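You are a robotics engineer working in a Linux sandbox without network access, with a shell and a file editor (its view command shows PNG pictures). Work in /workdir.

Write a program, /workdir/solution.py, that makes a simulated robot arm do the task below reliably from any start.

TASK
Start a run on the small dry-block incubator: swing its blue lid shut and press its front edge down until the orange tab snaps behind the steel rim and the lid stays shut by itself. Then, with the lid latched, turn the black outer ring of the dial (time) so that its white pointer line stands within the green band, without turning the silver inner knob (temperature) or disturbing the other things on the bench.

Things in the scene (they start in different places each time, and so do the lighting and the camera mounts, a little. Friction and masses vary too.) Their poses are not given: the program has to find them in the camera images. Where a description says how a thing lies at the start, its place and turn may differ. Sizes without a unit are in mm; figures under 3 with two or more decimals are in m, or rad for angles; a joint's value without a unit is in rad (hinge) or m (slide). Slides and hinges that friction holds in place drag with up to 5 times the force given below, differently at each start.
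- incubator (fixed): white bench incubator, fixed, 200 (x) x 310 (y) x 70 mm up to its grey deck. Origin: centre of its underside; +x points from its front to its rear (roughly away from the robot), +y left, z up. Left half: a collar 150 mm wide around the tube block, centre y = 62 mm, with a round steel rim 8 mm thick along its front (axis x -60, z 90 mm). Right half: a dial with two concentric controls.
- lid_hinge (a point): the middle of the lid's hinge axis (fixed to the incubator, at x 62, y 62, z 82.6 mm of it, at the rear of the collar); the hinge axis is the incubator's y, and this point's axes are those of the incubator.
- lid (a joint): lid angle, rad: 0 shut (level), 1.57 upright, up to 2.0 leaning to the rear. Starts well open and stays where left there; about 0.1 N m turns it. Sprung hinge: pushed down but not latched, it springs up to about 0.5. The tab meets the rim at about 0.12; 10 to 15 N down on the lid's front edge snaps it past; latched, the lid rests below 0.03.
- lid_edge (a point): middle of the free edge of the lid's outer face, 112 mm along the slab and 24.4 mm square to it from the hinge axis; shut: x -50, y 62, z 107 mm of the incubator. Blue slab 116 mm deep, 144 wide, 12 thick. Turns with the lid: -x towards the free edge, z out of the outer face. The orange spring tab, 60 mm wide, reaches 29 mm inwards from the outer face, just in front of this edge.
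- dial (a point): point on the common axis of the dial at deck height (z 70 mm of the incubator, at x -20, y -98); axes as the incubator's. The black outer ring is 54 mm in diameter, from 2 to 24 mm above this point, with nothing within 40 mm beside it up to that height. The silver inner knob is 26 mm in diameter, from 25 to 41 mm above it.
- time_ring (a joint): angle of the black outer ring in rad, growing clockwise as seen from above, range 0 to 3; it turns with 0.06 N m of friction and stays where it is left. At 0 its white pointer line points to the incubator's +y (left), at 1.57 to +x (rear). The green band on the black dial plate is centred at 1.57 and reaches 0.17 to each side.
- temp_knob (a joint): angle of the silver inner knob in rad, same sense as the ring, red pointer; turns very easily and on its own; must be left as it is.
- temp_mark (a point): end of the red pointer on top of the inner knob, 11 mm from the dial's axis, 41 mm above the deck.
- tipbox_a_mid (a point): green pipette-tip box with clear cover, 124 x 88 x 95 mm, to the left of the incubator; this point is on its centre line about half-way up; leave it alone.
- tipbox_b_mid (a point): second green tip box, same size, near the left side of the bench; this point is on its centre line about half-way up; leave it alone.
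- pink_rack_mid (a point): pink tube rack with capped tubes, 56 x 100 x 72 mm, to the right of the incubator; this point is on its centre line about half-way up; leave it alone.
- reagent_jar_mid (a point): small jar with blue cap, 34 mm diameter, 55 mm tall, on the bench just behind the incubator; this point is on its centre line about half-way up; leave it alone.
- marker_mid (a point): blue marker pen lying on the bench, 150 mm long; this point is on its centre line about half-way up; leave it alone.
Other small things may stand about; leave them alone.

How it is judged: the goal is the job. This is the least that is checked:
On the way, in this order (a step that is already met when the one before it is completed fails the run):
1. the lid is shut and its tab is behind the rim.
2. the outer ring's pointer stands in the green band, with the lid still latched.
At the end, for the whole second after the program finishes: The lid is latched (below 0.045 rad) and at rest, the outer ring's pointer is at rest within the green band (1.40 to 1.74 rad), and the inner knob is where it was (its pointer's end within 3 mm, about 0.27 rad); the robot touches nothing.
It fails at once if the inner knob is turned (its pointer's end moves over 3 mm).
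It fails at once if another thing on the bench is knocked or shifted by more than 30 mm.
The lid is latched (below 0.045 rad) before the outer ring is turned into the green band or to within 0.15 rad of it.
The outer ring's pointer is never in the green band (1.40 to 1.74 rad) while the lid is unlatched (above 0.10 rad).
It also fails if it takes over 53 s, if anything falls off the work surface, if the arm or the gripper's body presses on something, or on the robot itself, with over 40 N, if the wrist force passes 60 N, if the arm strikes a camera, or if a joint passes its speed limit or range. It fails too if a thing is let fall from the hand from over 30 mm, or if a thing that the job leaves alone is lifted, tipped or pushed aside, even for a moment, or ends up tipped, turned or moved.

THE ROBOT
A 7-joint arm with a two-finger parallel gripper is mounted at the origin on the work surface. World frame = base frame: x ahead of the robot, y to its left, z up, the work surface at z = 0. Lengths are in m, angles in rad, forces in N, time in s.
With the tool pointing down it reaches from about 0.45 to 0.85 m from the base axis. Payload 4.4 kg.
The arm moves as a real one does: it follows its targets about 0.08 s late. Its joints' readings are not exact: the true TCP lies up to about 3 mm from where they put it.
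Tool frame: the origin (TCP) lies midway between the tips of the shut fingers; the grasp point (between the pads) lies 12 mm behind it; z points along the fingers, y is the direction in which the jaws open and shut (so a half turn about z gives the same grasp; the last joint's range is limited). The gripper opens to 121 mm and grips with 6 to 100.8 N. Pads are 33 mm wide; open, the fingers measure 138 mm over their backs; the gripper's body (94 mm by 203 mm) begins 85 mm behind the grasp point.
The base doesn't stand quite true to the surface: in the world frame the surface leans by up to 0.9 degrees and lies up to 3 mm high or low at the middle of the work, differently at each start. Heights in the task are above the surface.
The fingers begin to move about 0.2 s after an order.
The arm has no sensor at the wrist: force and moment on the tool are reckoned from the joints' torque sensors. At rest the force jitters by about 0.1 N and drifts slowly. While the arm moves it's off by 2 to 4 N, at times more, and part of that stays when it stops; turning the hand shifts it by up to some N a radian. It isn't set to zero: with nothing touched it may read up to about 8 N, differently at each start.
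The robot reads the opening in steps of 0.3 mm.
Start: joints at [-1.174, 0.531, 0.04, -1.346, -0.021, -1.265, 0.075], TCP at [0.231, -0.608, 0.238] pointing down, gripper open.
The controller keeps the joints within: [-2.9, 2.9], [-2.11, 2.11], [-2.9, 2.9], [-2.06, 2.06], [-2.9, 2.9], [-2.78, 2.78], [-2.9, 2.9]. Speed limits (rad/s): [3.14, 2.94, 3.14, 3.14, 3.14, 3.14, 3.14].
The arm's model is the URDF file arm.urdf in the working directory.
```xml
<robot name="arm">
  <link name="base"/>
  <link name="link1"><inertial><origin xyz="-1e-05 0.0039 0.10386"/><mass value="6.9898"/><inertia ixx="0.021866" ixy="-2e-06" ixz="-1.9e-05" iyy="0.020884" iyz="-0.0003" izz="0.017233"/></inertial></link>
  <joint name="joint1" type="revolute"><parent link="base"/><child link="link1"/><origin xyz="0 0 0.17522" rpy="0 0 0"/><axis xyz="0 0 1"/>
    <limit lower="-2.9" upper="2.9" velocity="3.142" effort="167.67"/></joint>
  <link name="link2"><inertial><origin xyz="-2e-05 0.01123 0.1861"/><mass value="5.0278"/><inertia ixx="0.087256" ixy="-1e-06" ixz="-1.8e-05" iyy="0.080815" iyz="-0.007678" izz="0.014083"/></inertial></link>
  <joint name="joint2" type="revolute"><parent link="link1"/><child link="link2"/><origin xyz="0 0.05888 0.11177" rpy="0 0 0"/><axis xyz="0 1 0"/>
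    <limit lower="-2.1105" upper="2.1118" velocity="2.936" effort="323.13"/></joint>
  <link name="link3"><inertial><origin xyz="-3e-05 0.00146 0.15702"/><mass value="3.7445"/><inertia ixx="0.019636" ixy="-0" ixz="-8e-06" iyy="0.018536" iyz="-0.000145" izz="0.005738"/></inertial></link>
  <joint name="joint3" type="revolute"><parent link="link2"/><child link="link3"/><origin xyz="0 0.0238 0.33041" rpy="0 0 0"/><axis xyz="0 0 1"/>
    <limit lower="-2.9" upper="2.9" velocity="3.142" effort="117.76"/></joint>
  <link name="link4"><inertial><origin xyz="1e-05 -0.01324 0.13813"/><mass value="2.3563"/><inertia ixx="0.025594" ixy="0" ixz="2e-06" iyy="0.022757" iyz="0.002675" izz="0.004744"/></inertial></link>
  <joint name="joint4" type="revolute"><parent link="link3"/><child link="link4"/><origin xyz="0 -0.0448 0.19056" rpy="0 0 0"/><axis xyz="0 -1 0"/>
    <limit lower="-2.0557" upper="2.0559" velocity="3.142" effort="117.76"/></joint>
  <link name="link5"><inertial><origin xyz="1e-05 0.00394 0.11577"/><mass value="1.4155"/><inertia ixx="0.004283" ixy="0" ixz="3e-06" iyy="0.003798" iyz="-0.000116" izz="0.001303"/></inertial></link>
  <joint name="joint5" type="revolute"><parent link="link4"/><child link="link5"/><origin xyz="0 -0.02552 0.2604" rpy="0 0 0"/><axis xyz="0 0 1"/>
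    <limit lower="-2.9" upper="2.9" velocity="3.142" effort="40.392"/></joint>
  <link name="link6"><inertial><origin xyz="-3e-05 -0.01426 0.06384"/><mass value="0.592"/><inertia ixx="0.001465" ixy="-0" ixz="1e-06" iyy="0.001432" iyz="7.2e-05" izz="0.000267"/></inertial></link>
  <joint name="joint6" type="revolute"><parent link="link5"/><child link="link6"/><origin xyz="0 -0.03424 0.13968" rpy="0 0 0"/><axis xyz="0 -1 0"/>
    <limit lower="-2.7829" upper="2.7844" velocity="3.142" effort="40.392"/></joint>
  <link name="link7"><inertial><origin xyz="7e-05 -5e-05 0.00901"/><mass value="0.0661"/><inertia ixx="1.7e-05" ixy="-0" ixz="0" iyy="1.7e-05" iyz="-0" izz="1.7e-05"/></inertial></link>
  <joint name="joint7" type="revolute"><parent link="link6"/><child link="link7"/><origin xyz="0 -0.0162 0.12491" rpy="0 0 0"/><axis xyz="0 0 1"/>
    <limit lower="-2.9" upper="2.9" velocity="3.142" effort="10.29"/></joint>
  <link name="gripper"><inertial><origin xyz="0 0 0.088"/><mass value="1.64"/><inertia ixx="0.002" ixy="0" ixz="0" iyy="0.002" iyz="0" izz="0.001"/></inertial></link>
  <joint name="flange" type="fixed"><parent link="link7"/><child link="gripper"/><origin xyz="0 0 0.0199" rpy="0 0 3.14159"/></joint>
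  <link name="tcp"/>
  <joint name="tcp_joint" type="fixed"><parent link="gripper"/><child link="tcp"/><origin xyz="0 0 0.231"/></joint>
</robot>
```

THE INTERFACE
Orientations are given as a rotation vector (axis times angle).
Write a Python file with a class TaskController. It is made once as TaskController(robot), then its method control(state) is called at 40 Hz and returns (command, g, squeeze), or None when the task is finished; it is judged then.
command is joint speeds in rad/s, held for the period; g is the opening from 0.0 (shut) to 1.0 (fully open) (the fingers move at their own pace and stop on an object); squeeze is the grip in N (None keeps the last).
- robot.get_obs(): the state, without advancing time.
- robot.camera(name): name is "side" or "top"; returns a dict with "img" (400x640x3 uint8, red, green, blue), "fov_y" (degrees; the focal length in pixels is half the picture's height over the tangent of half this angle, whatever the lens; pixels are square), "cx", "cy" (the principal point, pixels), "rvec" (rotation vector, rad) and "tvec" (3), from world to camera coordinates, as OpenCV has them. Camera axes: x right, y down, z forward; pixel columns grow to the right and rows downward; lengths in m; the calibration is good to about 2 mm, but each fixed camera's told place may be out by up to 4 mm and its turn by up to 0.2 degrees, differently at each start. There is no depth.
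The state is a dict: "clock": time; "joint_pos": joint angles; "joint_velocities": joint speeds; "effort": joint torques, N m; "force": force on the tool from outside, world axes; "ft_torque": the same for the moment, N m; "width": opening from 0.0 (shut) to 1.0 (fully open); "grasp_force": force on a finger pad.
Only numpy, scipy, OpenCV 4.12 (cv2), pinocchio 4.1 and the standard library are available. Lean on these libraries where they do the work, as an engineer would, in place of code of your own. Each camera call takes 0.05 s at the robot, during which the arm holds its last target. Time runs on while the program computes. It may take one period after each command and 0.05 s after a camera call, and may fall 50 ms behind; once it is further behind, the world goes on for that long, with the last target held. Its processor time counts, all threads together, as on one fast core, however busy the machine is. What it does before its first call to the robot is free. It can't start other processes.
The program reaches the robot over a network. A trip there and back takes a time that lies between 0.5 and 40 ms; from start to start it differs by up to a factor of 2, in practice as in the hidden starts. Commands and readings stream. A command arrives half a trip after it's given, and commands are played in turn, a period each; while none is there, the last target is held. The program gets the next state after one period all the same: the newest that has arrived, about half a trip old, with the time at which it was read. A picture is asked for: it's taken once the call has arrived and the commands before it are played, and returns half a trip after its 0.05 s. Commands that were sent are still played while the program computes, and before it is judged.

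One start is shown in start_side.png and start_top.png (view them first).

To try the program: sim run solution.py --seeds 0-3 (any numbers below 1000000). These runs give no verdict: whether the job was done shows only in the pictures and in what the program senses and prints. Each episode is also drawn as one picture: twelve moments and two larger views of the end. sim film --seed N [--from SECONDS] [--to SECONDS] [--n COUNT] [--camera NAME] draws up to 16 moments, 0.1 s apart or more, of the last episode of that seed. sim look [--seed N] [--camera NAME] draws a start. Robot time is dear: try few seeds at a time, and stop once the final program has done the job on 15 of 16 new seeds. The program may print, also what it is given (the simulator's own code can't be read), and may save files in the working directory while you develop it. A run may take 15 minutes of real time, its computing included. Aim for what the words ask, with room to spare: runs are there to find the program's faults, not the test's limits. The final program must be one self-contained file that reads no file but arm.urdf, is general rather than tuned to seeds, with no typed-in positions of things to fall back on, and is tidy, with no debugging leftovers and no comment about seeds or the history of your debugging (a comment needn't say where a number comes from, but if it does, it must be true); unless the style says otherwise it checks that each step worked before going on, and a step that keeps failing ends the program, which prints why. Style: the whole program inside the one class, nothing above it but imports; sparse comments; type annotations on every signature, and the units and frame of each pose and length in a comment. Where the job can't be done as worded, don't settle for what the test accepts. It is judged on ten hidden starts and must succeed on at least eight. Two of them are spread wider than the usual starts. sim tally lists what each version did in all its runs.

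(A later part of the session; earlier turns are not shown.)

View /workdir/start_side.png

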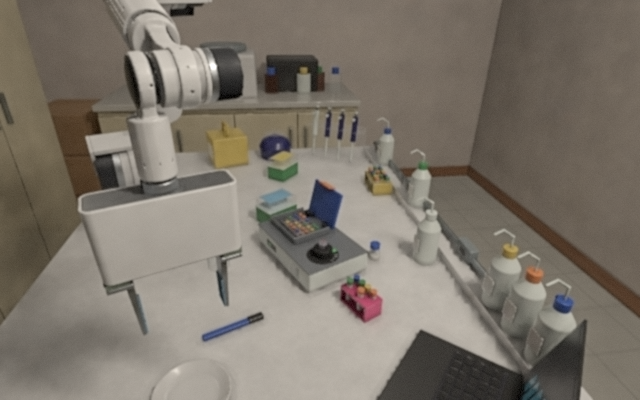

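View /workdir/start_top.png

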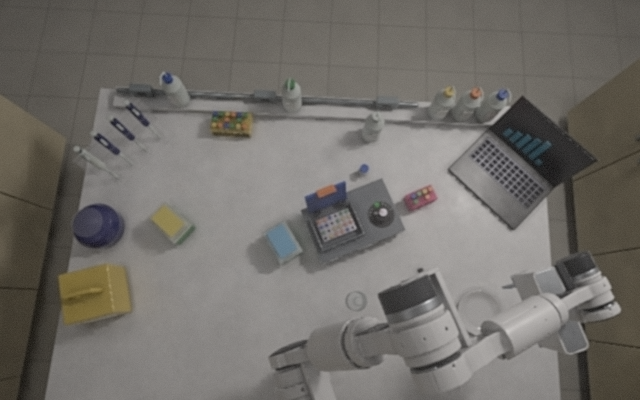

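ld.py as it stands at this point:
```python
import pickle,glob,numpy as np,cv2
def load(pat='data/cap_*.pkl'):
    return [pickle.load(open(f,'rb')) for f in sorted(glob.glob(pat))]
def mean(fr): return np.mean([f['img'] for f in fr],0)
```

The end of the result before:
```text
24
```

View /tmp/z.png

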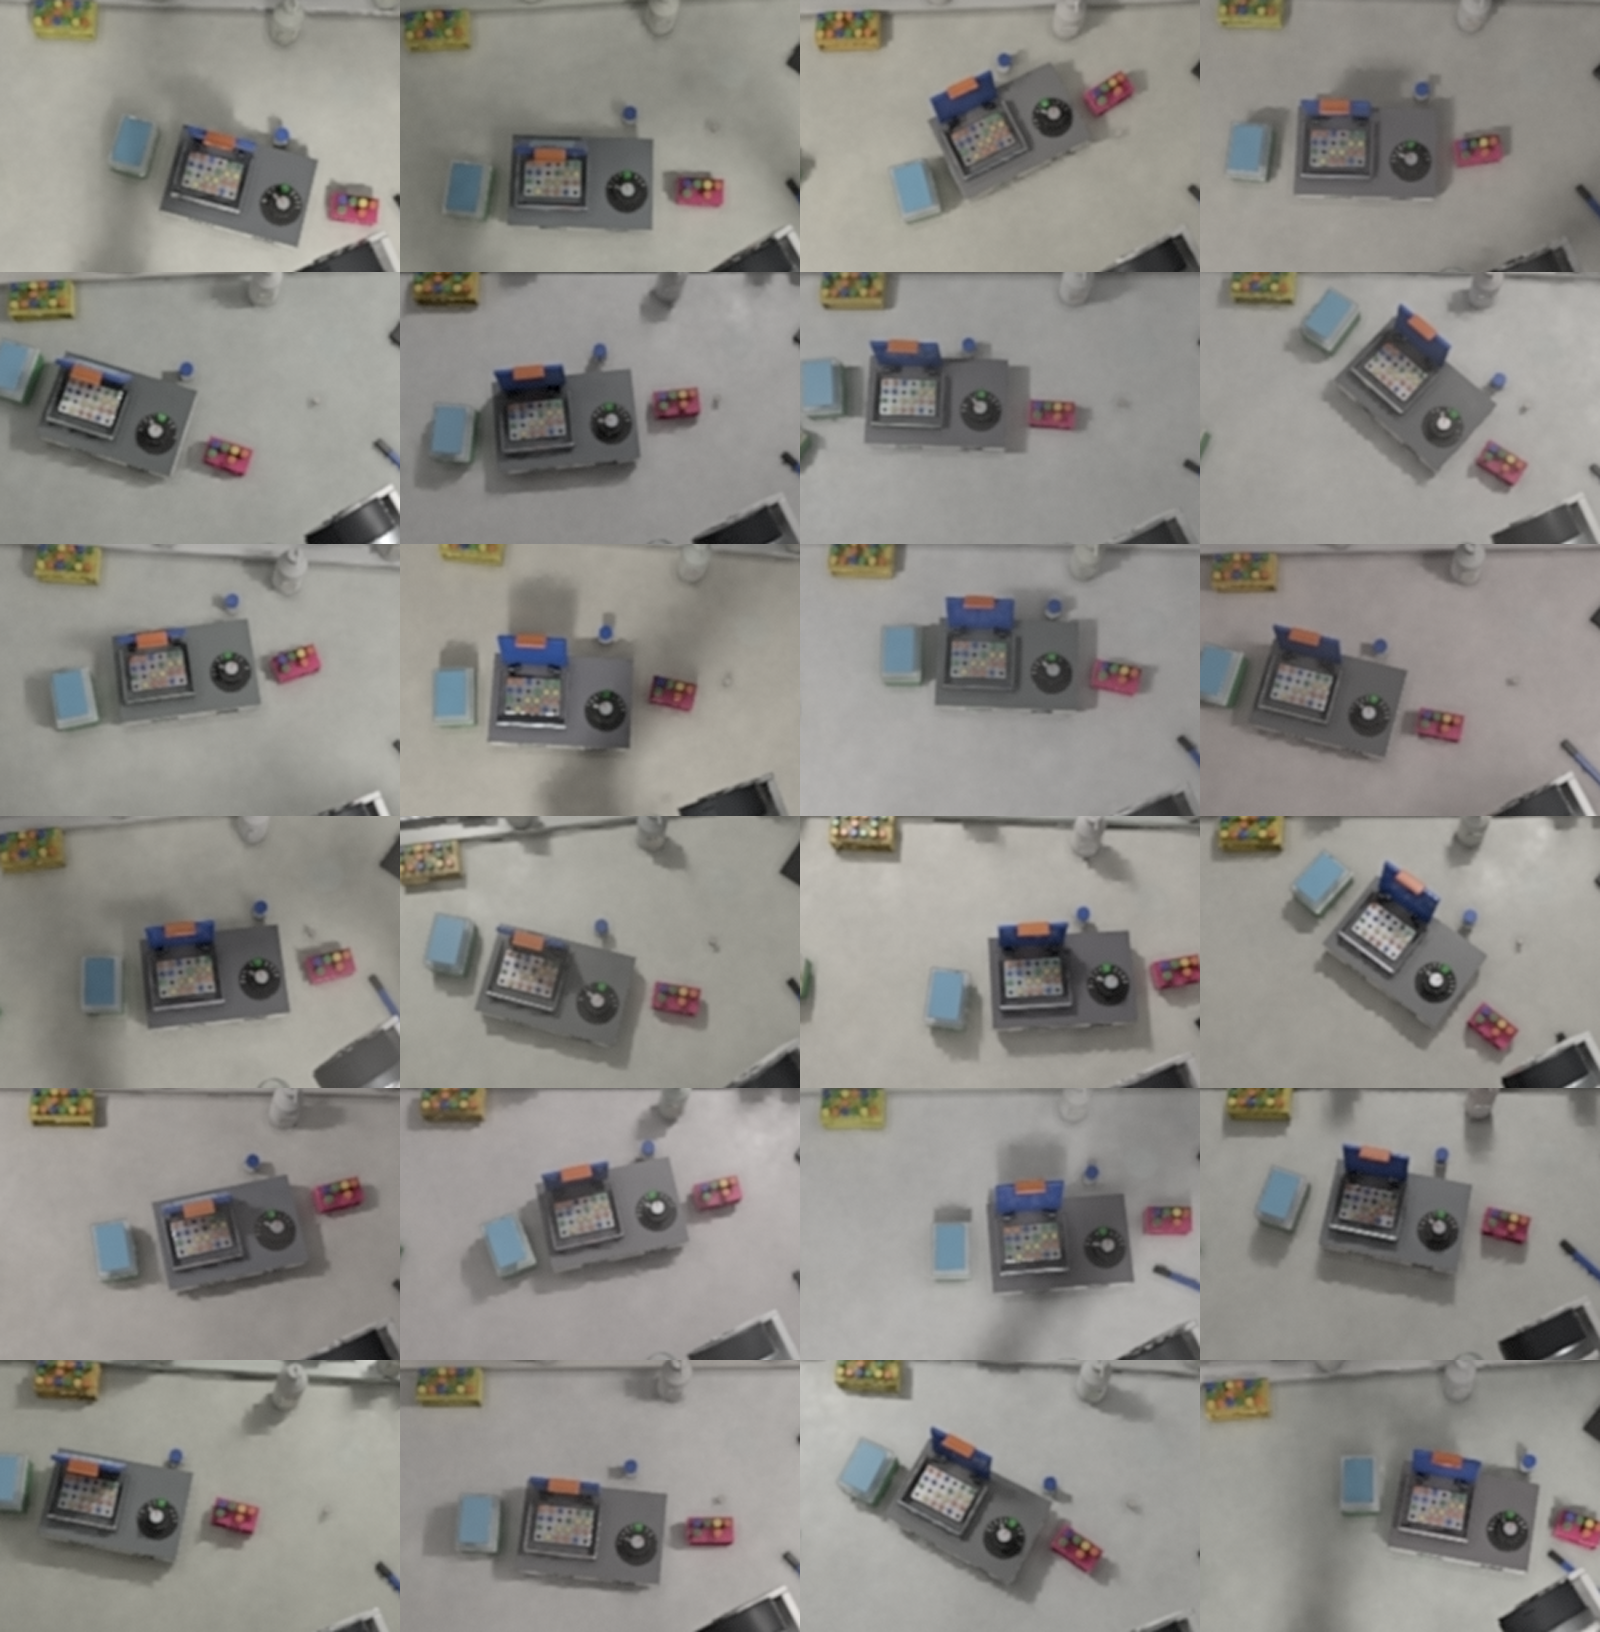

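```bash
cd /workdir; cat > per0.py <<'E'
from ld import *
import time
from scipy.ndimage import map_coordinates
def view(fr):
    c=fr[0]; f=200/np.tan(np.radians(c['fov_y'])/2)
    K=np.array([[f,0,c['cx']],[0,f,c['cy']],[0,0,1]])
    return dict(img=mean(fr).astype('float32'),P=K@np.c_[cv2.Rodrigues(c['rvec'])[0],c['tvec']])
def proj(v,p):
    h=p@v['P'][:,:3].T+v['P'][:,3]; return h[...,:2]/h[...,2:]
def samp(img,uv):
    return cv2.remap(img,uv[...,0].astype('float32'),uv[...,1].astype('float32'),cv2.INTER_CUBIC,borderMode=cv2.BORDER_REPLICATE)
def coarse(v):
    s=.005
    X,Y=np.meshgrid(np.arange(.15,1.15,s),np.arange(-.7,.7,s),indexing='ij')
    g=np.log(samp(v['img'],proj(v,np.stack([X,Y,X*0+.07],-1))).mean(-1).clip(5))
    hp=lambda a: cv2.GaussianBlur(a,(0,0),.8)-cv2.GaussianBlur(a,(0,0),5)
    g=hp(g);n=42
    U,V=np.meshgrid(np.arange(-n,n+1)*s,np.arange(-n,n+1)*s,indexing='ij')
    best=[]
    for yaw in np.arange(-1.3,1.31,.05):
        x=U*np.cos(yaw)+V*np.sin(yaw);y=-U*np.sin(yaw)+V*np.cos(yaw)
        t=np.zeros(U.shape,'float32')
        t[(abs(x)<.1)&(abs(y)<.155)]=-.5
        t[(abs(x)<.062)&(abs(y-.062)<.075)]=-.9
        t[(abs(x)<.038)&(abs(y-.062)<.056)]=-.2
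        r=np.hypot(x+.02,y+.098)
        t[r<.044]=-1.3
        t[r<.013]=-.4
        m=cv2.matchTemplate(g,hp(t),cv2.TM_CCOEFF_NORMED)
        _,sc,_,(j,i)=cv2.minMaxLoc(m)
        best.append((sc,X[i+n,j+n],Y[i+n,j+n],yaw))
    b=max(best)
    return b,max(q[0] for q in best if abs(q[3]-b[3])>.4)
if __name__=='__main__':
  ims=[]
  for d in load():
    v=view(d['top']);t=time.process_time();b,s2=coarse(v);print(np.round(b,3),round(s2,2),round(time.process_time()-t,2))
    _,x0,y0,yaw=b
    U,V=np.meshgrid(np.arange(150,-150,-1)*.001,np.arange(200,-200,-1)*.001,indexing='ij')
    ims.append(samp(v['img'],proj(v,np.stack([x0+U*np.cos(yaw)-V*np.sin(yaw),y0+U*np.sin(yaw)+V*np.cos(yaw),U*0+.07],-1))))
  cv2.imwrite('/tmp/z.png',cv2.resize(np.mean(ims,0)[:,:,::-1]*1.4,None,fx=3,fy=3))
E
python3 per0.py
```

View /tmp/z.png

```text
[ 0.543  0.575  0.045 -0.05 ] 0.31 0.07
[0.532 0.44  0.115 0.6  ] 0.35 0.07
[ 0.457  0.555  0.05  -0.1  ] 0.31 0.07
[ 0.65  0.52 -0.13 -0.35] 0.33 0.07
[ 0.705  0.555 -0.07  -0.3  ] 0.32 0.07
[0.528 0.585 0.17  0.35 ] 0.3 0.07
[ 0.698  0.495 -0.06   0.15 ] 0.34 0.07
[ 0.474  0.59   0.    -0.45 ] 0.3 0.08
[ 0.657  0.455 -0.105 -0.25 ] 0.3 0.07
[ 0.758  0.46   0.005 -0.1  ] 0.39 0.07
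[ 0.484  0.595 -0.045  0.35 ] 0.34 0.07
[0.634 0.505 0.035 0.   ] 0.34 0.07
[ 0.564  0.56   0.15  -0.4  ] 0.29 0.07
[0.576 0.52  0.045 0.05 ] 0.28 0.07
[ 0.566  0.575  0.115 -0.05 ] 0.29 0.07
[ 0.568  0.585 -0.045 -0.75 ] 0.36 0.07
[0.674 0.595 0.02  0.2  ] 0.33 0.07
[0.641 0.485 0.07  0.05 ] 0.33 0.07
[ 0.541  0.585 -0.02   0.   ] 0.31 0.07
[ 0.569  0.54   0.125 -0.3  ] 0.3 0.07
[ 0.701  0.495 -0.07  -0.05 ] 0.33 0.07
[ 0.507  0.52   0.065 -0.4  ] 0.29 0.07
[ 0.564  0.51  -0.15   0.05 ] 0.3 0.07
[ 0.534  0.55  -0.045 -0.75 ] 0.33 0.07
[ 0.403  0.54  -0.065  0.25 ] 0.27 0.07
[ 0.476  0.57  -0.05   0.15 ] 0.28 0.07
[ 0.661  0.505 -0.15   0.05 ] 0.29 0.07
[ 0.568  0.57  -0.01  -0.25 ] 0.3 0.07
[ 0.535  0.545  0.18  -0.15 ] 0.3 0.07
[ 0.619  0.49  -0.01  -0.15 ] 0.31 0.07
[ 0.499  0.525  0.06  -0.45 ] 0.3 0.07
[ 0.568  0.525 -0.18  -0.3  ] 0.37 0.07
[ WARN:0@2.914] global loadsave.cpp:1063 imwrite_ Unsupported depth image for selected encoder is fallbacked to CV_8U.
```

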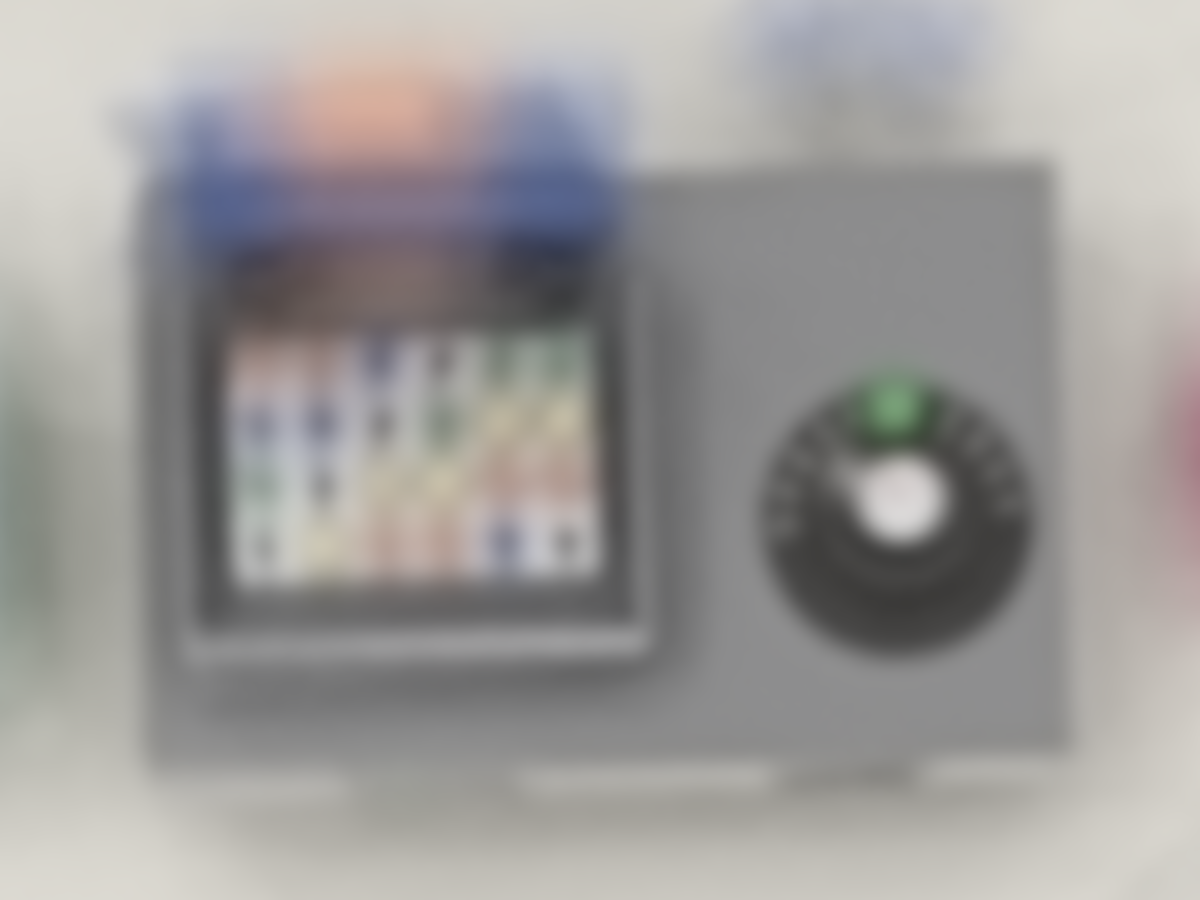

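```bash
cd /workdir; cat > per1.py <<'E'
from per0 import *
from scipy.optimize import least_squares
def W(p,pts):
    c,s=np.cos(p[2]),np.sin(p[2]); return pts@np.array([[c,s,0],[-s,c,0],[0,0,1]])+[p[0],p[1],0]
def model(hx,hy,rp):
    P=[];N=[];G=[]
    for y in np.arange(-.145,.146,.006):
        P.append([-hx,y,.07]);N.append([-1,0,0]);G.append(0)
        if y<-.04:P.append([hx,y,.07]);N.append([1,0,0]);G.append(1)
    for x in np.arange(-.09,.091,.006):
        P.append([x,-hy,.07]);N.append([0,-1,0]);G.append(2)
        if x<.04:P.append([x,hy,.07]);N.append([0,1,0]);G.append(3)
    for a in np.arange(0,6.28,.1):
        if np.cos(a)<.85:P.append([-.02+rp*np.cos(a),-.098+rp*np.sin(a),.07]);N.append([np.cos(a),np.sin(a),0]);G.append(4)
    return np.array(P),np.array(N,float),np.array(G)
def refine(v,p):
    P,N,G=model(.099,.154,.045);g=v['img'].mean(-1)
    for reach in (.012,.007,.005):
        t=np.arange(-reach,reach+1e-6,.0005)
        pr=samp(g,proj(v,W(p,P[:,None]+N[:,None]*t[None,:,None])))
        gr=pr[:,4:]-pr[:,:-4];k=gr.argmax(1);w=np.clip(gr.max(1)/10,0,1)
        hit=W(p,P+N*t[2:-2][k][:,None])
        f=lambda q:((hit-W(q,P))*(W(q,N)-[q[0],q[1],0])).sum(1)*1000
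        p=least_squares(lambda q:f(q)*w,p,loss='cauchy',f_scale=1.).x
    r=f(p)
    return p,[np.median(r[G==i]) for i in range(5)],np.mean((abs(r)<2)&(w>.3))
if __name__=='__main__':
  ims=[];rs=[];av=[]
  for d in load():
    v=view(d['top']);b,s2=coarse(v);p,r,q=refine(v,np.array(b[1:]));print(p.round(4),np.round(r,1),round(q,2));rs.append(r)
    U,V=np.meshgrid(np.arange(50,-50,-.5)*.001,np.arange(50,-50,-.5)*.001,indexing='ij')
    im=samp(v['img'],proj(v,W(p,np.stack([U-.02,V-.098,U*0+.094],-1))))
    av.append(samp(v['img'],proj(v,W(p,np.stack([U-.02,V-.098,U*0+.07],-1)))))
    im=(im*1.8).clip(0,255).astype('uint8')[:,:,::-1].copy();cv2.circle(im,(100,100),54,(0,0,255),1);ims.append(im)
  print(np.median(rs,0))
  cv2.imwrite('/tmp/z.png',np.vstack([np.hstack(ims[i:i+8]) for i in range(0,32,8)]))
  cv2.imwrite('/tmp/z2.png',cv2.resize((np.mean(av,0)[:,:,::-1]*2).clip(0,255).astype('uint8'),None,fx=4,fy=4))
E
python3 per1.py
```

View /tmp/z.png

View /tmp/z2.png

```text
[ 0.5664  0.0465 -0.0164] [-0.1 -0.4  2.  -1.5 -0.1] 0.56
[0.4361 0.1118 0.6258] [ 0.6  1.4  2.5 -4.  -0.2] 0.55
[ 0.5585  0.0507 -0.1383] [-2.4 -3.4  0.7  2.5 -0.2] 0.3
[ 0.5161 -0.129  -0.3317] [0.1 2.7 3.9 0.9 0.5] 0.67
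[ 0.5489 -0.0679 -0.2606] [-0.1 -0.1 -0.1 -0.4  0.4] 0.87
[0.5798 0.1665 0.3423] [ 0.   0.3  4.  -0.6  0.4] 0.71
[ 0.4892 -0.0594  0.1823] [0.3 1.2 0.5 1.2 1.3] 0.78
[ 0.5832  0.     -0.4231] [ 0.1 -0.1 -0.5 -1.   0.5] 0.56
[ 0.4485 -0.1022 -0.2204] [ 0.   4.1 -0.5 -1.   0.6] 0.83
[ 0.4593  0.0065 -0.0987] [ 0.5  1.  -0.1  0.1  0.4] 0.86
[ 0.5813 -0.049   0.4296] [-0.  -0.3  3.6 -3.5 -0.4] 0.57
[ 0.5011  0.035  -0.0039] [0.1 2.5 1.2 0.  0.6] 0.63
[ 0.5556  0.1519 -0.3619] [-0.5  0.3 -0.5 -0.6  0.2] 0.73
[0.5104 0.0445 0.0952] [-0.5  0.2 -0.   0.2  0.3] 0.66
[ 0.5671  0.117  -0.0322] [0.  0.2 1.6 0.3 0.5] 0.67
[ 0.5787 -0.042  -0.7062] [-0.  -0.5  0.8  0.4  0.4] 0.74
[0.5897 0.0181 0.2058] [-0.   0.5  0.5  0.5  0. ] 0.83
[0.4804 0.0691 0.0528] [ 0.3  4.   0.5 -0.1  0.5] 0.75
[ 0.5834 -0.0196 -0.0102] [-0.3  1.6  2.  -2.6  0.1] 0.6
[ 0.5325  0.1244 -0.268 ] [-0.5 -0.5 -0.5 -0.5  1. ] 0.8
[ 4.875e-01 -6.740e-02 -2.000e-04] [0.6 0.1 0.  0.4 0.5] 0.84
[ 0.5169  0.0653 -0.3939] [-0.5  0.3  2.9  0.5  0.6] 0.55
[ 0.5004 -0.1492  0.0967] [ 0.2 -0.3  1.   0.5  0.2] 0.65
[ 0.551  -0.0496 -0.7792] [-1.9  2.3 -0.8 -1.7  0.3] 0.39
[ 0.5378 -0.0663  0.2314] [-0.6  0.1  3.7 -0.1  0.6] 0.61
[ 0.5708 -0.0517  0.0975] [-2.9  2.3 -3.7  0.2  0.5] 0.38
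[ 0.4997 -0.1475  0.0565] [-0.1  0.  -0.5 -0.5  0.5] 0.9
[ 0.566  -0.0096 -0.2448] [-3.3 -0.2  1.1  0.7  0.9] 0.48
[ 0.5413  0.1765 -0.1261] [-2.   0.1  0.4  1.   0.9] 0.6
[ 0.4846 -0.0111 -0.1088] [-0.9 -0.1 -0.2 -1.1  0.1] 0.75
[ 0.5202  0.061  -0.4148] [-1.4 -0.6 -3.9 -3.9  0.1] 0.5
[ 0.5209 -0.1784 -0.2601] [ 0.   1.2 -0.5  0.5  0. ] 0.84
[-0.04623275  0.1682312   0.48146951 -0.02664528  0.38419753]
```

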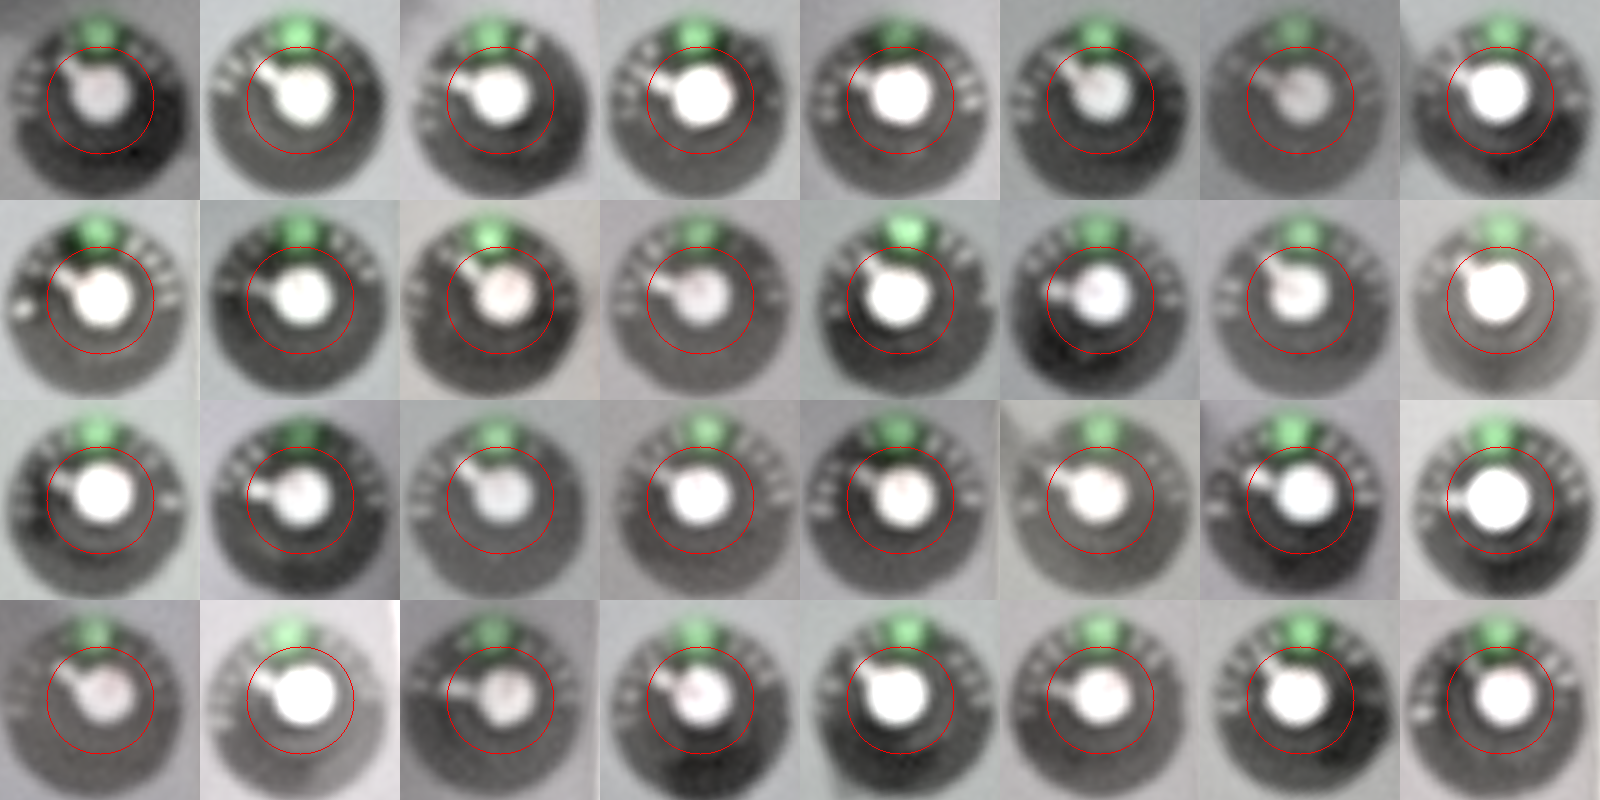

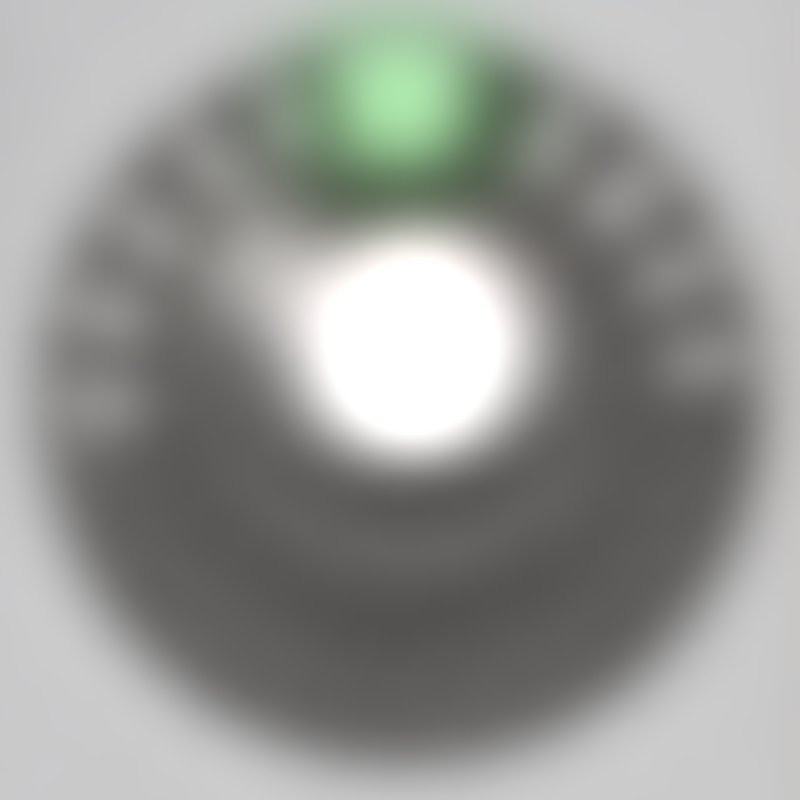

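```bash
cd /workdir; cat > per2.py <<'E'
from per1 import *
M=dict(bx0=-.040,bx1=.04,by0=.004,by1=.120,bz=.08,hx=.099,hy=.154,rp=.0455,rk=.013)
def model(M):
    E=[]
    def line(a,b,n,g,w=1):
        for p in np.linspace(a,b,int(np.linalg.norm(np.subtract(a,b))/.005)):E.append([*p,*n,0,g,w])
    hx,hy=M['hx'],M['hy']
    line((-hx,-.145,.07),(-hx,.145,.07),(-1,0),0,.5)
    line((hx,-.145,.07),(hx,-.04,.07),(1,0),1,.5)
    line((-.09,-hy,.07),(.09,-hy,.07),(0,-1),2,.5)
    line((-.09,hy,.07),(.04,hy,.07),(0,1),3,.5)
    z=M['bz']
    line((M['bx0'],.01,z),(M['bx0'],.114,z),(1,0),5)
    line((-.034,M['by0'],z),(.02,M['by0'],z),(0,1),6)
    line((-.034,M['by1'],z),(.02,M['by1'],z),(0,-1),7)
    for a in np.arange(0,6.28,.1):
        if np.cos(a)<.85:E.append([-.02+M['rp']*np.cos(a),-.098+M['rp']*np.sin(a),.07,np.cos(a),np.sin(a),0,4,1])
    for a in np.arange(0,6.28,.25):
        E.append([-.02+M['rk']*np.cos(a),-.098+M['rk']*np.sin(a),.111,-np.cos(a),-np.sin(a),0,8,1])
    E=np.array(E);return E[:,:3],E[:,3:6],E[:,6],E[:,7]
def refine(v,p,M=M):
    P,N,G,w0=model(M);g=np.log(v['img'].mean(-1).clip(5))
    for reach in (.014,.008,.005,.005):
        t=np.arange(-reach,reach+1e-6,.00025)
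        pr=samp(g,proj(v,W(p,P[:,None]+N[:,None]*t[None,:,None])))
        pr=samp(v['img'].mean(-1),proj(v,W(p,P[:,None]+N[:,None]*t[None,:,None])))
        gr=pr[:,12:]-pr[:,:-12];k=gr.argmax(1);w=np.clip(gr.max(1)/12,0,1)*w0*(k>0)*(k<gr.shape[1]-1)
        hit=W(p,P+N*t[6:-6][k][:,None])
        f=lambda q:((hit-W(q,P))*(W(q,N)-[q[0],q[1],0])).sum(1)*1000
        p=least_squares(lambda q:f(q)*w,p,loss='cauchy',f_scale=.7).x
    r=f(p)
    return p,[np.median(r[G==i]) for i in range(9)],np.mean((abs(r)<2)&(w>.2))
if __name__=='__main__':
  rs=[];av=[];Q=[]
  for d in load():
    v=view(d['top']);b,s2=coarse(v);p,r,q=refine(v,np.array(b[1:]));print(p.round(4),np.round(r,1),round(q,2));rs.append(r)
    U,V=np.meshgrid(np.arange(150,-150,-1)*.001,np.arange(200,-200,-1)*.001,indexing='ij')
    av.append(samp(v['img'],proj(v,W(p,np.stack([U,V,U*0+.08],-1)))))
    C=np.linalg.solve(v['P'][:,:3],-v['P'][:,3]);dd=W(p,np.array([0,.062,.08]))-C;dd/=-dd[2]
    Q.append((W([0,0,-p[2]],dd))[:2])
  rs=np.array(rs);Q=np.array(Q);print(np.median(rs,0).round(2))
  print(np.polyfit(Q[:,0],rs[:,5],1),np.polyfit(Q[:,1],rs[:,6],1),np.polyfit(Q[:,1],rs[:,7],1))
  cv2.imwrite('/tmp/z2.png',cv2.resize((np.mean(av,0)[:,:,::-1]*1.4).clip(0,255).astype('uint8'),None,fx=3,fy=3))
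E
python3 per2.py
```

View /tmp/z2.png

```text
[ 0.5691  0.0459 -0.04  ] [ 2.  -0.6  0.8  1.1 -0.3  0.6 -1.4 -3.5 -1.2] 0.51
[0.4388 0.1131 0.6007] [ 3.5  1.   3.  -3.4 -0.5  0.7 -1.2 -3.5 -0.9] 0.51
[ 0.5582  0.0511 -0.1354] [-3.  -3.4  1.   3.5 -0.5 -1.9  0.4 -3.5 -1. ] 0.37
[ 0.5167 -0.1295 -0.3379] [ 1.1  3.3  3.6  0.9 -0.1  0.8 -1.7 -3.4 -0.9] 0.67
[ 0.5496 -0.0681 -0.2657] [ 0.7 -0.5 -0.1 -0.7 -0.2  1.  -3.3 -2.6 -0.7] 0.86
[0.5799 0.1665 0.3431] [ 0.3  0.1  3.6 -0.7 -0.3  3.5 -1.9 -3.3 -0.7] 0.64
[ 0.49   -0.0592  0.1773] [ 1.   0.3  0.7  1.   0.5  1.  -2.2 -2.4 -0.3] 0.86
[ 0.5853 -0.0012 -0.4454] [ 1.8 -1.1 -3.  -0.3  0.1  0.3 -2.4 -3.5 -1.1] 0.52
[ 0.4489 -0.1022 -0.224 ] [ 0.5  3.5 -0.6 -0.8  0.1  1.9 -3.3 -2.2 -0.9] 0.81
[ 0.4598  0.0065 -0.099 ] [ 1.1  0.   0.   0.2 -0.2  3.3 -3.4 -2.6 -0.7] 0.76
[ 0.5847 -0.0473  0.3964] [ 2.6 -0.7  0.4 -3.5 -0.5  0.7 -1.3 -3.3 -0.7] 0.5
[ 0.5015  0.0351 -0.0063] [ 0.6  2.3  2.3  0.2  0.1  1.6 -2.3 -1.9 -0.2] 0.66
[ 0.5567  0.1512 -0.3742] [ 0.2  0.3 -0.6 -0.7 -0.1  0.9 -3.4 -2.7 -1.7] 0.67
[0.5128 0.0443 0.0789] [ 1.  -0.3 -0.4 -0.1 -0.2  0.5 -2.3 -3.1 -0.8] 0.65
[ 0.5691  0.1163 -0.049 ] [ 1.6  0.2  1.   0.1  0.1  1.9 -1.3 -3.4 -0.8] 0.61
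[ 0.5801 -0.0433 -0.722 ] [ 1.  -0.7  1.1 -0.   0.   0.6 -2.1 -2.  -0.8] 0.71
[0.59   0.0182 0.2066] [ 0.5 -0.   0.3  0.6 -0.2  3.3 -3.3 -2.1 -1.1] 0.75
[0.4808 0.0689 0.0525] [ 0.7  3.4  0.4 -0.1 -0.1  0.5 -0.7 -0.8 -0.7] 0.78
[ 0.5836 -0.0197 -0.0164] [ 0.3  1.2  1.2 -2.7 -0.5  2.3 -1.1 -2.8 -0.7] 0.61
[ 0.5339  0.1235 -0.2814] [ 0.8 -0.7 -0.7 -0.1  0.5  1.3 -3.6 -2.2 -0.5] 0.74
[ 0.4882 -0.0676 -0.0066] [ 1.1 -0.   0.1  0.9  0.   1.1 -2.2 -2.7 -1. ] 0.77
[ 0.519   0.064  -0.4139] [-0.2  0.   1.5  0.6  0.3  0.3 -1.3 -3.6 -0.7] 0.6
[ 0.5032 -0.1495  0.0763] [ 2.  -0.4  0.7  0.3  0.2  0.5 -1.2 -3.5 -1.1] 0.61
[ 0.5499 -0.048  -0.7647] [-2.2  2.8 -3.   0.7  0.1  0.8 -0.2 -3.7 -0.8] 0.42
[ 0.5398 -0.066   0.2124] [ 0.1 -0.4  2.5 -0.1 -0.1  0.5 -2.6 -3.5 -0.7] 0.58
[ 0.5608 -0.0515  0.1894] [-3.2  0.3 -1.3 -0.4  0.2  0.5 -3.5 -2.  -0.9] 0.58
[ 0.5    -0.1474  0.0536] [ 0.3 -0.1 -0.2 -0.4 -0.1  1.  -2.8 -1.3 -0.5] 0.89
[ 0.5618 -0.0082 -0.2084] [-3.5 -0.4  1.2  0.5  0.   0.4 -2.2 -3.4 -0.6] 0.64
[ 0.5428  0.1763 -0.1353] [-3.5 -0.3  0.6  0.7  0.3  0.4 -3.2 -3.5 -1.4] 0.61
[ 0.4868 -0.0115 -0.1287] [-0.2 -0.8 -0.7 -1.1 -0.3  0.6 -3.5 -1.6 -0.7] 0.7
[ 0.5223  0.0595 -0.4359] [-0.6 -0.9 -3.6 -1.9 -0.4  0.2 -3.  -3.5 -1.4] 0.47
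[ 0.521  -0.1786 -0.2634] [ 0.5  1.2 -0.3  0.5 -0.2  1.5 -2.8 -1.9 -1.1] 0.8
[ 0.58 -0.03  0.38 -0.04 -0.07  0.72 -2.24 -2.92 -0.76]
[4.27102387 0.15422429] [ 0.02537589 -2.20126529] [-1.62251269 -2.65263412]
```

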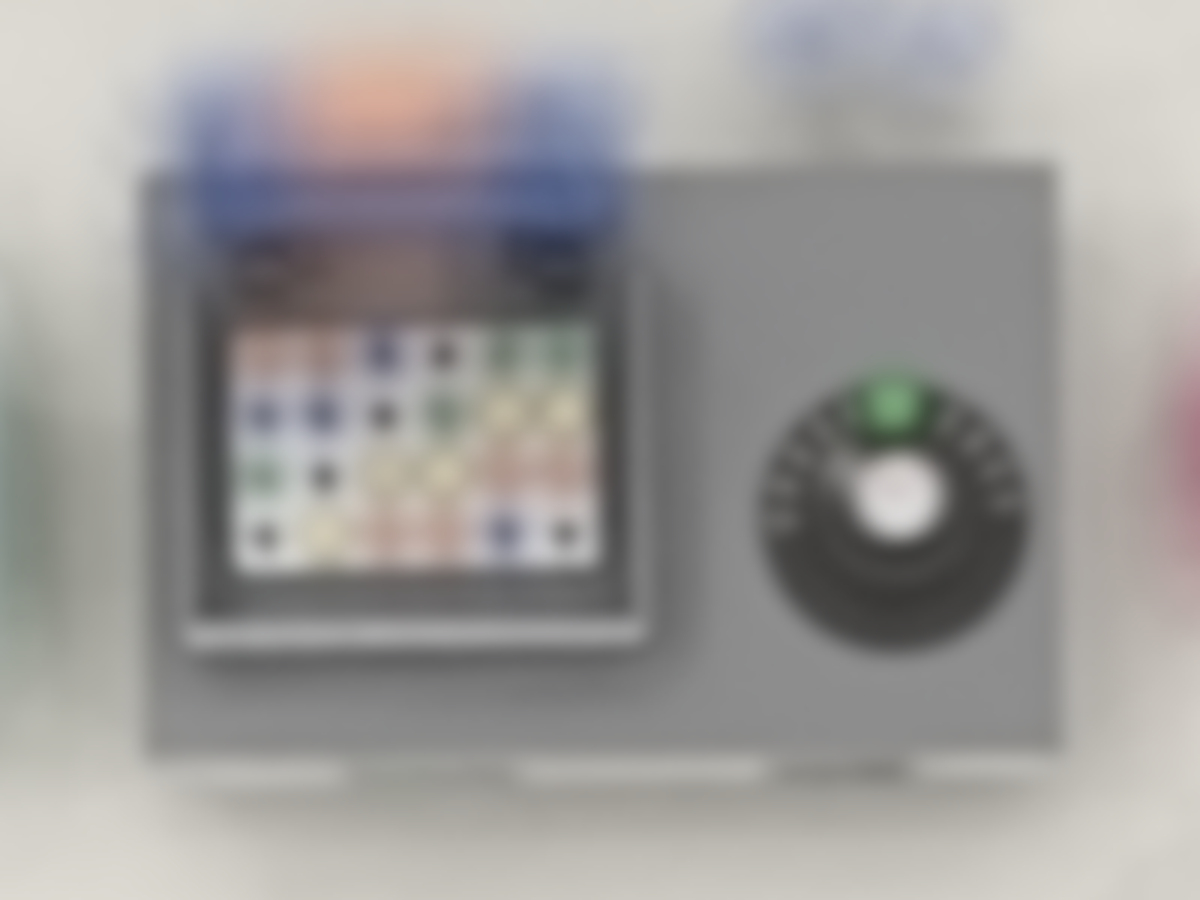

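```bash
cd /workdir; cat > per3.py <<'E'
from per2 import *
M.update(bx0=-.0415,by0=.0015,by1=.1225,rk=.0137,bz=.082)
def side(v,p):
    E=[]
    def line(a,b,n):
        for q in np.linspace(a,b,40):E.append([*q,*n,0])
    line((-.099,-.145,.07),(-.099,.145,.07),(-1,0));line((-.09,-.154,.07),(.09,-.154,.07),(0,-1));line((.099,-.145,.07),(.099,-.04,.07),(1,0))
    E=np.array(E);P=E[:,:3];N=E[:,3:]
    for reach in (.025,.012,.01):
        t=np.arange(-reach,reach+1e-6,.00025)
        pr=samp(v['img'].mean(-1),proj(v,W(p,P[:,None]+N[:,None]*t[None,:,None])))
        gr=pr[:,12:]-pr[:,:-12];k=gr.argmax(1);w=np.clip(gr.max(1)/12,0,1)
        hit=W(p,P+N*t[6:-6][k][:,None])
        f=lambda q:((hit-W(q,P))*(W(q,N)-[q[0],q[1],0])).sum(1)*1000
        p=least_squares(lambda q:f(q)*w,p,loss='cauchy',f_scale=.7).x
    return p
rs=[];dd=[];av=[]
for d in load():
    v=view(d['top']);b,s2=coarse(v);p,r,q=refine(v,np.array(b[1:]));ps=side(view(d['side']),p);print(p.round(4),np.round(r,1),round(q,2),((ps-p)*1000).round(1));rs.append(r);dd.append((ps-p)*1000)
    U,V=np.meshgrid(np.arange(150,-150,-1)*.001,np.arange(200,-200,-1)*.001,indexing='ij')
    av.append(samp(v['img'],proj(v,W(p,np.stack([U,V,U*0+.07],-1)))))
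print(np.median(rs,0).round(2),np.mean(dd,0),np.std(dd,0))
E
python3 per3.py
```

```text
[ 0.5697  0.0467 -0.0453] [ 2.7 -0.8  0.8  0.7 -0.1  0.9  0.3 -2.1 -0.5] 0.54 [ -8.3 -12.7  39.4]
[0.4362 0.1123 0.6253] [ 0.5  1.6  3.2 -3.6 -0.3  3.5  0.3 -0.4 -0.1] 0.56 [ -6.5  -1.6 -18.6]
[ 0.5585  0.0508 -0.141 ] [-2.4 -3.5  0.8  3.5 -0.6 -1.9  2.9 -3.6 -0.4] 0.35 [-1.4  6.6 -3. ]
[ 0.5164 -0.1288 -0.3357] [ 0.5  3.3  3.2  0.4  0.2  2.5  0.3 -0.6 -0.4] 0.7 [-7.  -8.3 15.6]
[ 0.5496 -0.0683 -0.2666] [ 0.7 -0.4 -0.2 -0.5 -0.2  1.8 -0.8 -0.  -0.3] 0.91 [-1.1  1.4  9.5]
[0.5799 0.1668 0.3436] [ 0.3 -0.   3.5 -0.8 -0.2  3.4  0.2 -0.8  0.1] 0.68 [ 0.7 -6.9  2. ]
[ 0.4901 -0.0592  0.1748] [1.1 1.  0.7 0.8 0.7 2.1 0.5 0.3 0.4] 0.84 [2.4 2.4 2.2]
[ 0.5859 -0.0016 -0.4505] [ 2.2 -0.6 -2.9 -0.8  0.2  0.6 -0.5 -1.5 -0.4] 0.55 [-9.  -3.1 31.4]
[ 0.4485 -0.1023 -0.2215] [ 0.1  3.3 -0.8 -0.7  0.   3.3 -0.7  0.1 -0.1] 0.82 [ 4.2 -3.1  2.3]
[ 0.4594  0.0064 -0.0968] [ 0.8  0.2 -0.1  0.4 -0.2  3.4 -1.1 -0.  -0.2] 0.83 [ -1.3 -10.1   0.7]
[ 0.5854 -0.047   0.3866] [ 2.5 -0.3 -0.7 -3.5 -0.4  0.5  1.  -1.5 -0.1] 0.5 [-12.7 -11.4  41.4]
[ 0.5015  0.035  -0.0064] [0.7 2.5 2.3 0.2 0.  2.7 0.1 0.5 0.4] 0.65 [-3.1  2.6  6.1]
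[ 0.5572  0.1505 -0.3813] [ 0.6  0.  -1.  -0.3 -0.1  1.  -2.7 -0.1 -1.2] 0.67 [-10.9  -1.4  21.9]
[0.5131 0.0444 0.0733] [ 0.4 -0.2 -0.2  0.2  0.   1.2 -0.1 -0.3 -0.1] 0.69 [ -4.3 -12.1  28.4]
[ 0.5674  0.1172 -0.0315] [ 0.2 -0.   1.7  0.2  0.2  3.5  0.3 -0.8  0. ] 0.71 [ -7.1 -11.2   0.4]
[ 0.5805 -0.0439 -0.7255] [ 1.4 -0.7  1.3  0.4  0.1  1.   0.4  0.6 -0.3] 0.75 [ -4.9 -13.7  25.8]
[0.5897 0.0179 0.208 ] [ 0.1  0.5  0.1  0.6 -0.3  3.6 -0.5  0.4 -0.3] 0.83 [-0.   2.9  5.6]
[0.4809 0.0689 0.0488] [ 0.7  3.4  0.3 -0.2 -0.2  1.4  1.   2.1 -0.1] 0.76 [-0.9  3.5 11.2]
[ 0.5833 -0.0195 -0.0114] [ 0.1  0.7  1.8 -2.3 -0.5  3.6  1.4  0.3  0. ] 0.61 [ 2.9 11.5  3. ]
[ 0.5345  0.1224 -0.2931] [ 1.7 -0.6 -1.4  0.3  0.4  1.2 -1.6  0.2 -0.2] 0.7 [-5.5 -6.3 30.2]
[ 0.4875 -0.0675 -0.0014] [ 0.5  0.2 -0.   0.5 -0.2  3.2  0.2 -0.  -0.4] 0.81 [-0.5 -4.2  6.2]
[ 0.5196  0.0644 -0.4165] [-0.4 -0.1  0.6 -0.   0.3  1.2  0.3 -0.9  0.1] 0.61 [-1.  10.5 20.4]
[ 0.5038 -0.1491  0.0707] [ 2.  -0.9  1.  -0.2 -0.   0.6  1.  -2.1 -0.3] 0.6 [-4.  -3.4 24.7]
[ 0.5489 -0.0462 -0.7494] [-3.6  2.7 -2.8  0.5 -0.1  2.7  1.7 -0.9 -0.3] 0.42 [-16.    5.1  95.8]
[ 0.5402 -0.0658  0.2086] [ 0.2 -0.6 -1.5 -0.5 -0.2  1.3  0.1 -1.3 -0.1] 0.61 [-5.1 -6.2 33.8]
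[ 0.5613 -0.0517  0.1859] [-3.4  0.5 -1.6  0.2  0.3  0.7 -1.2  0.1 -0.2] 0.6 [ 2.3  3.  29.5]
[ 0.5003 -0.1476  0.0498] [ 0.6 -0.2 -0.5 -0.4 -0.2  1.8  0.   1.1  0.2] 0.9 [ 3.6 -6.5 11.7]
[ 0.5624 -0.0082 -0.2144] [-3.4 -0.7  1.1  0.4  0.2  0.7  0.4 -0.5 -0.3] 0.68 [-7.2 15.6 21.5]
[ 0.5432  0.1761 -0.1424] [-3.3 -0.3  0.1  0.7  0.4  0.7 -1.7 -0.9 -0.3] 0.69 [-1.5 -7.7 18.3]
[ 0.4873 -0.0122 -0.1356] [-0.2 -0.6 -1.3 -0.6 -0.   0.7 -1.4  0.9  0.4] 0.69 [ 0.5 -5.7 22.6]
[ 0.5229  0.0592 -0.4443] [-0.3 -0.8 -3.3 -1.5 -0.2  0.2 -0.5 -1.  -0.4] 0.55 [-2.7 -8.5 16.3]
[ 0.5209 -0.1788 -0.2634] [ 0.4  1.5 -0.6  0.8 -0.2  2.7 -0.2  0.4 -0.4] 0.81 [-13.2  -9.7  14. ]
[ 0.46 -0.09  0.07  0.16 -0.1   1.34  0.13 -0.21 -0.22] [-3.7039465  -2.7734013  17.81957527] [ 5.02438744  7.40083334 19.37938145]
```

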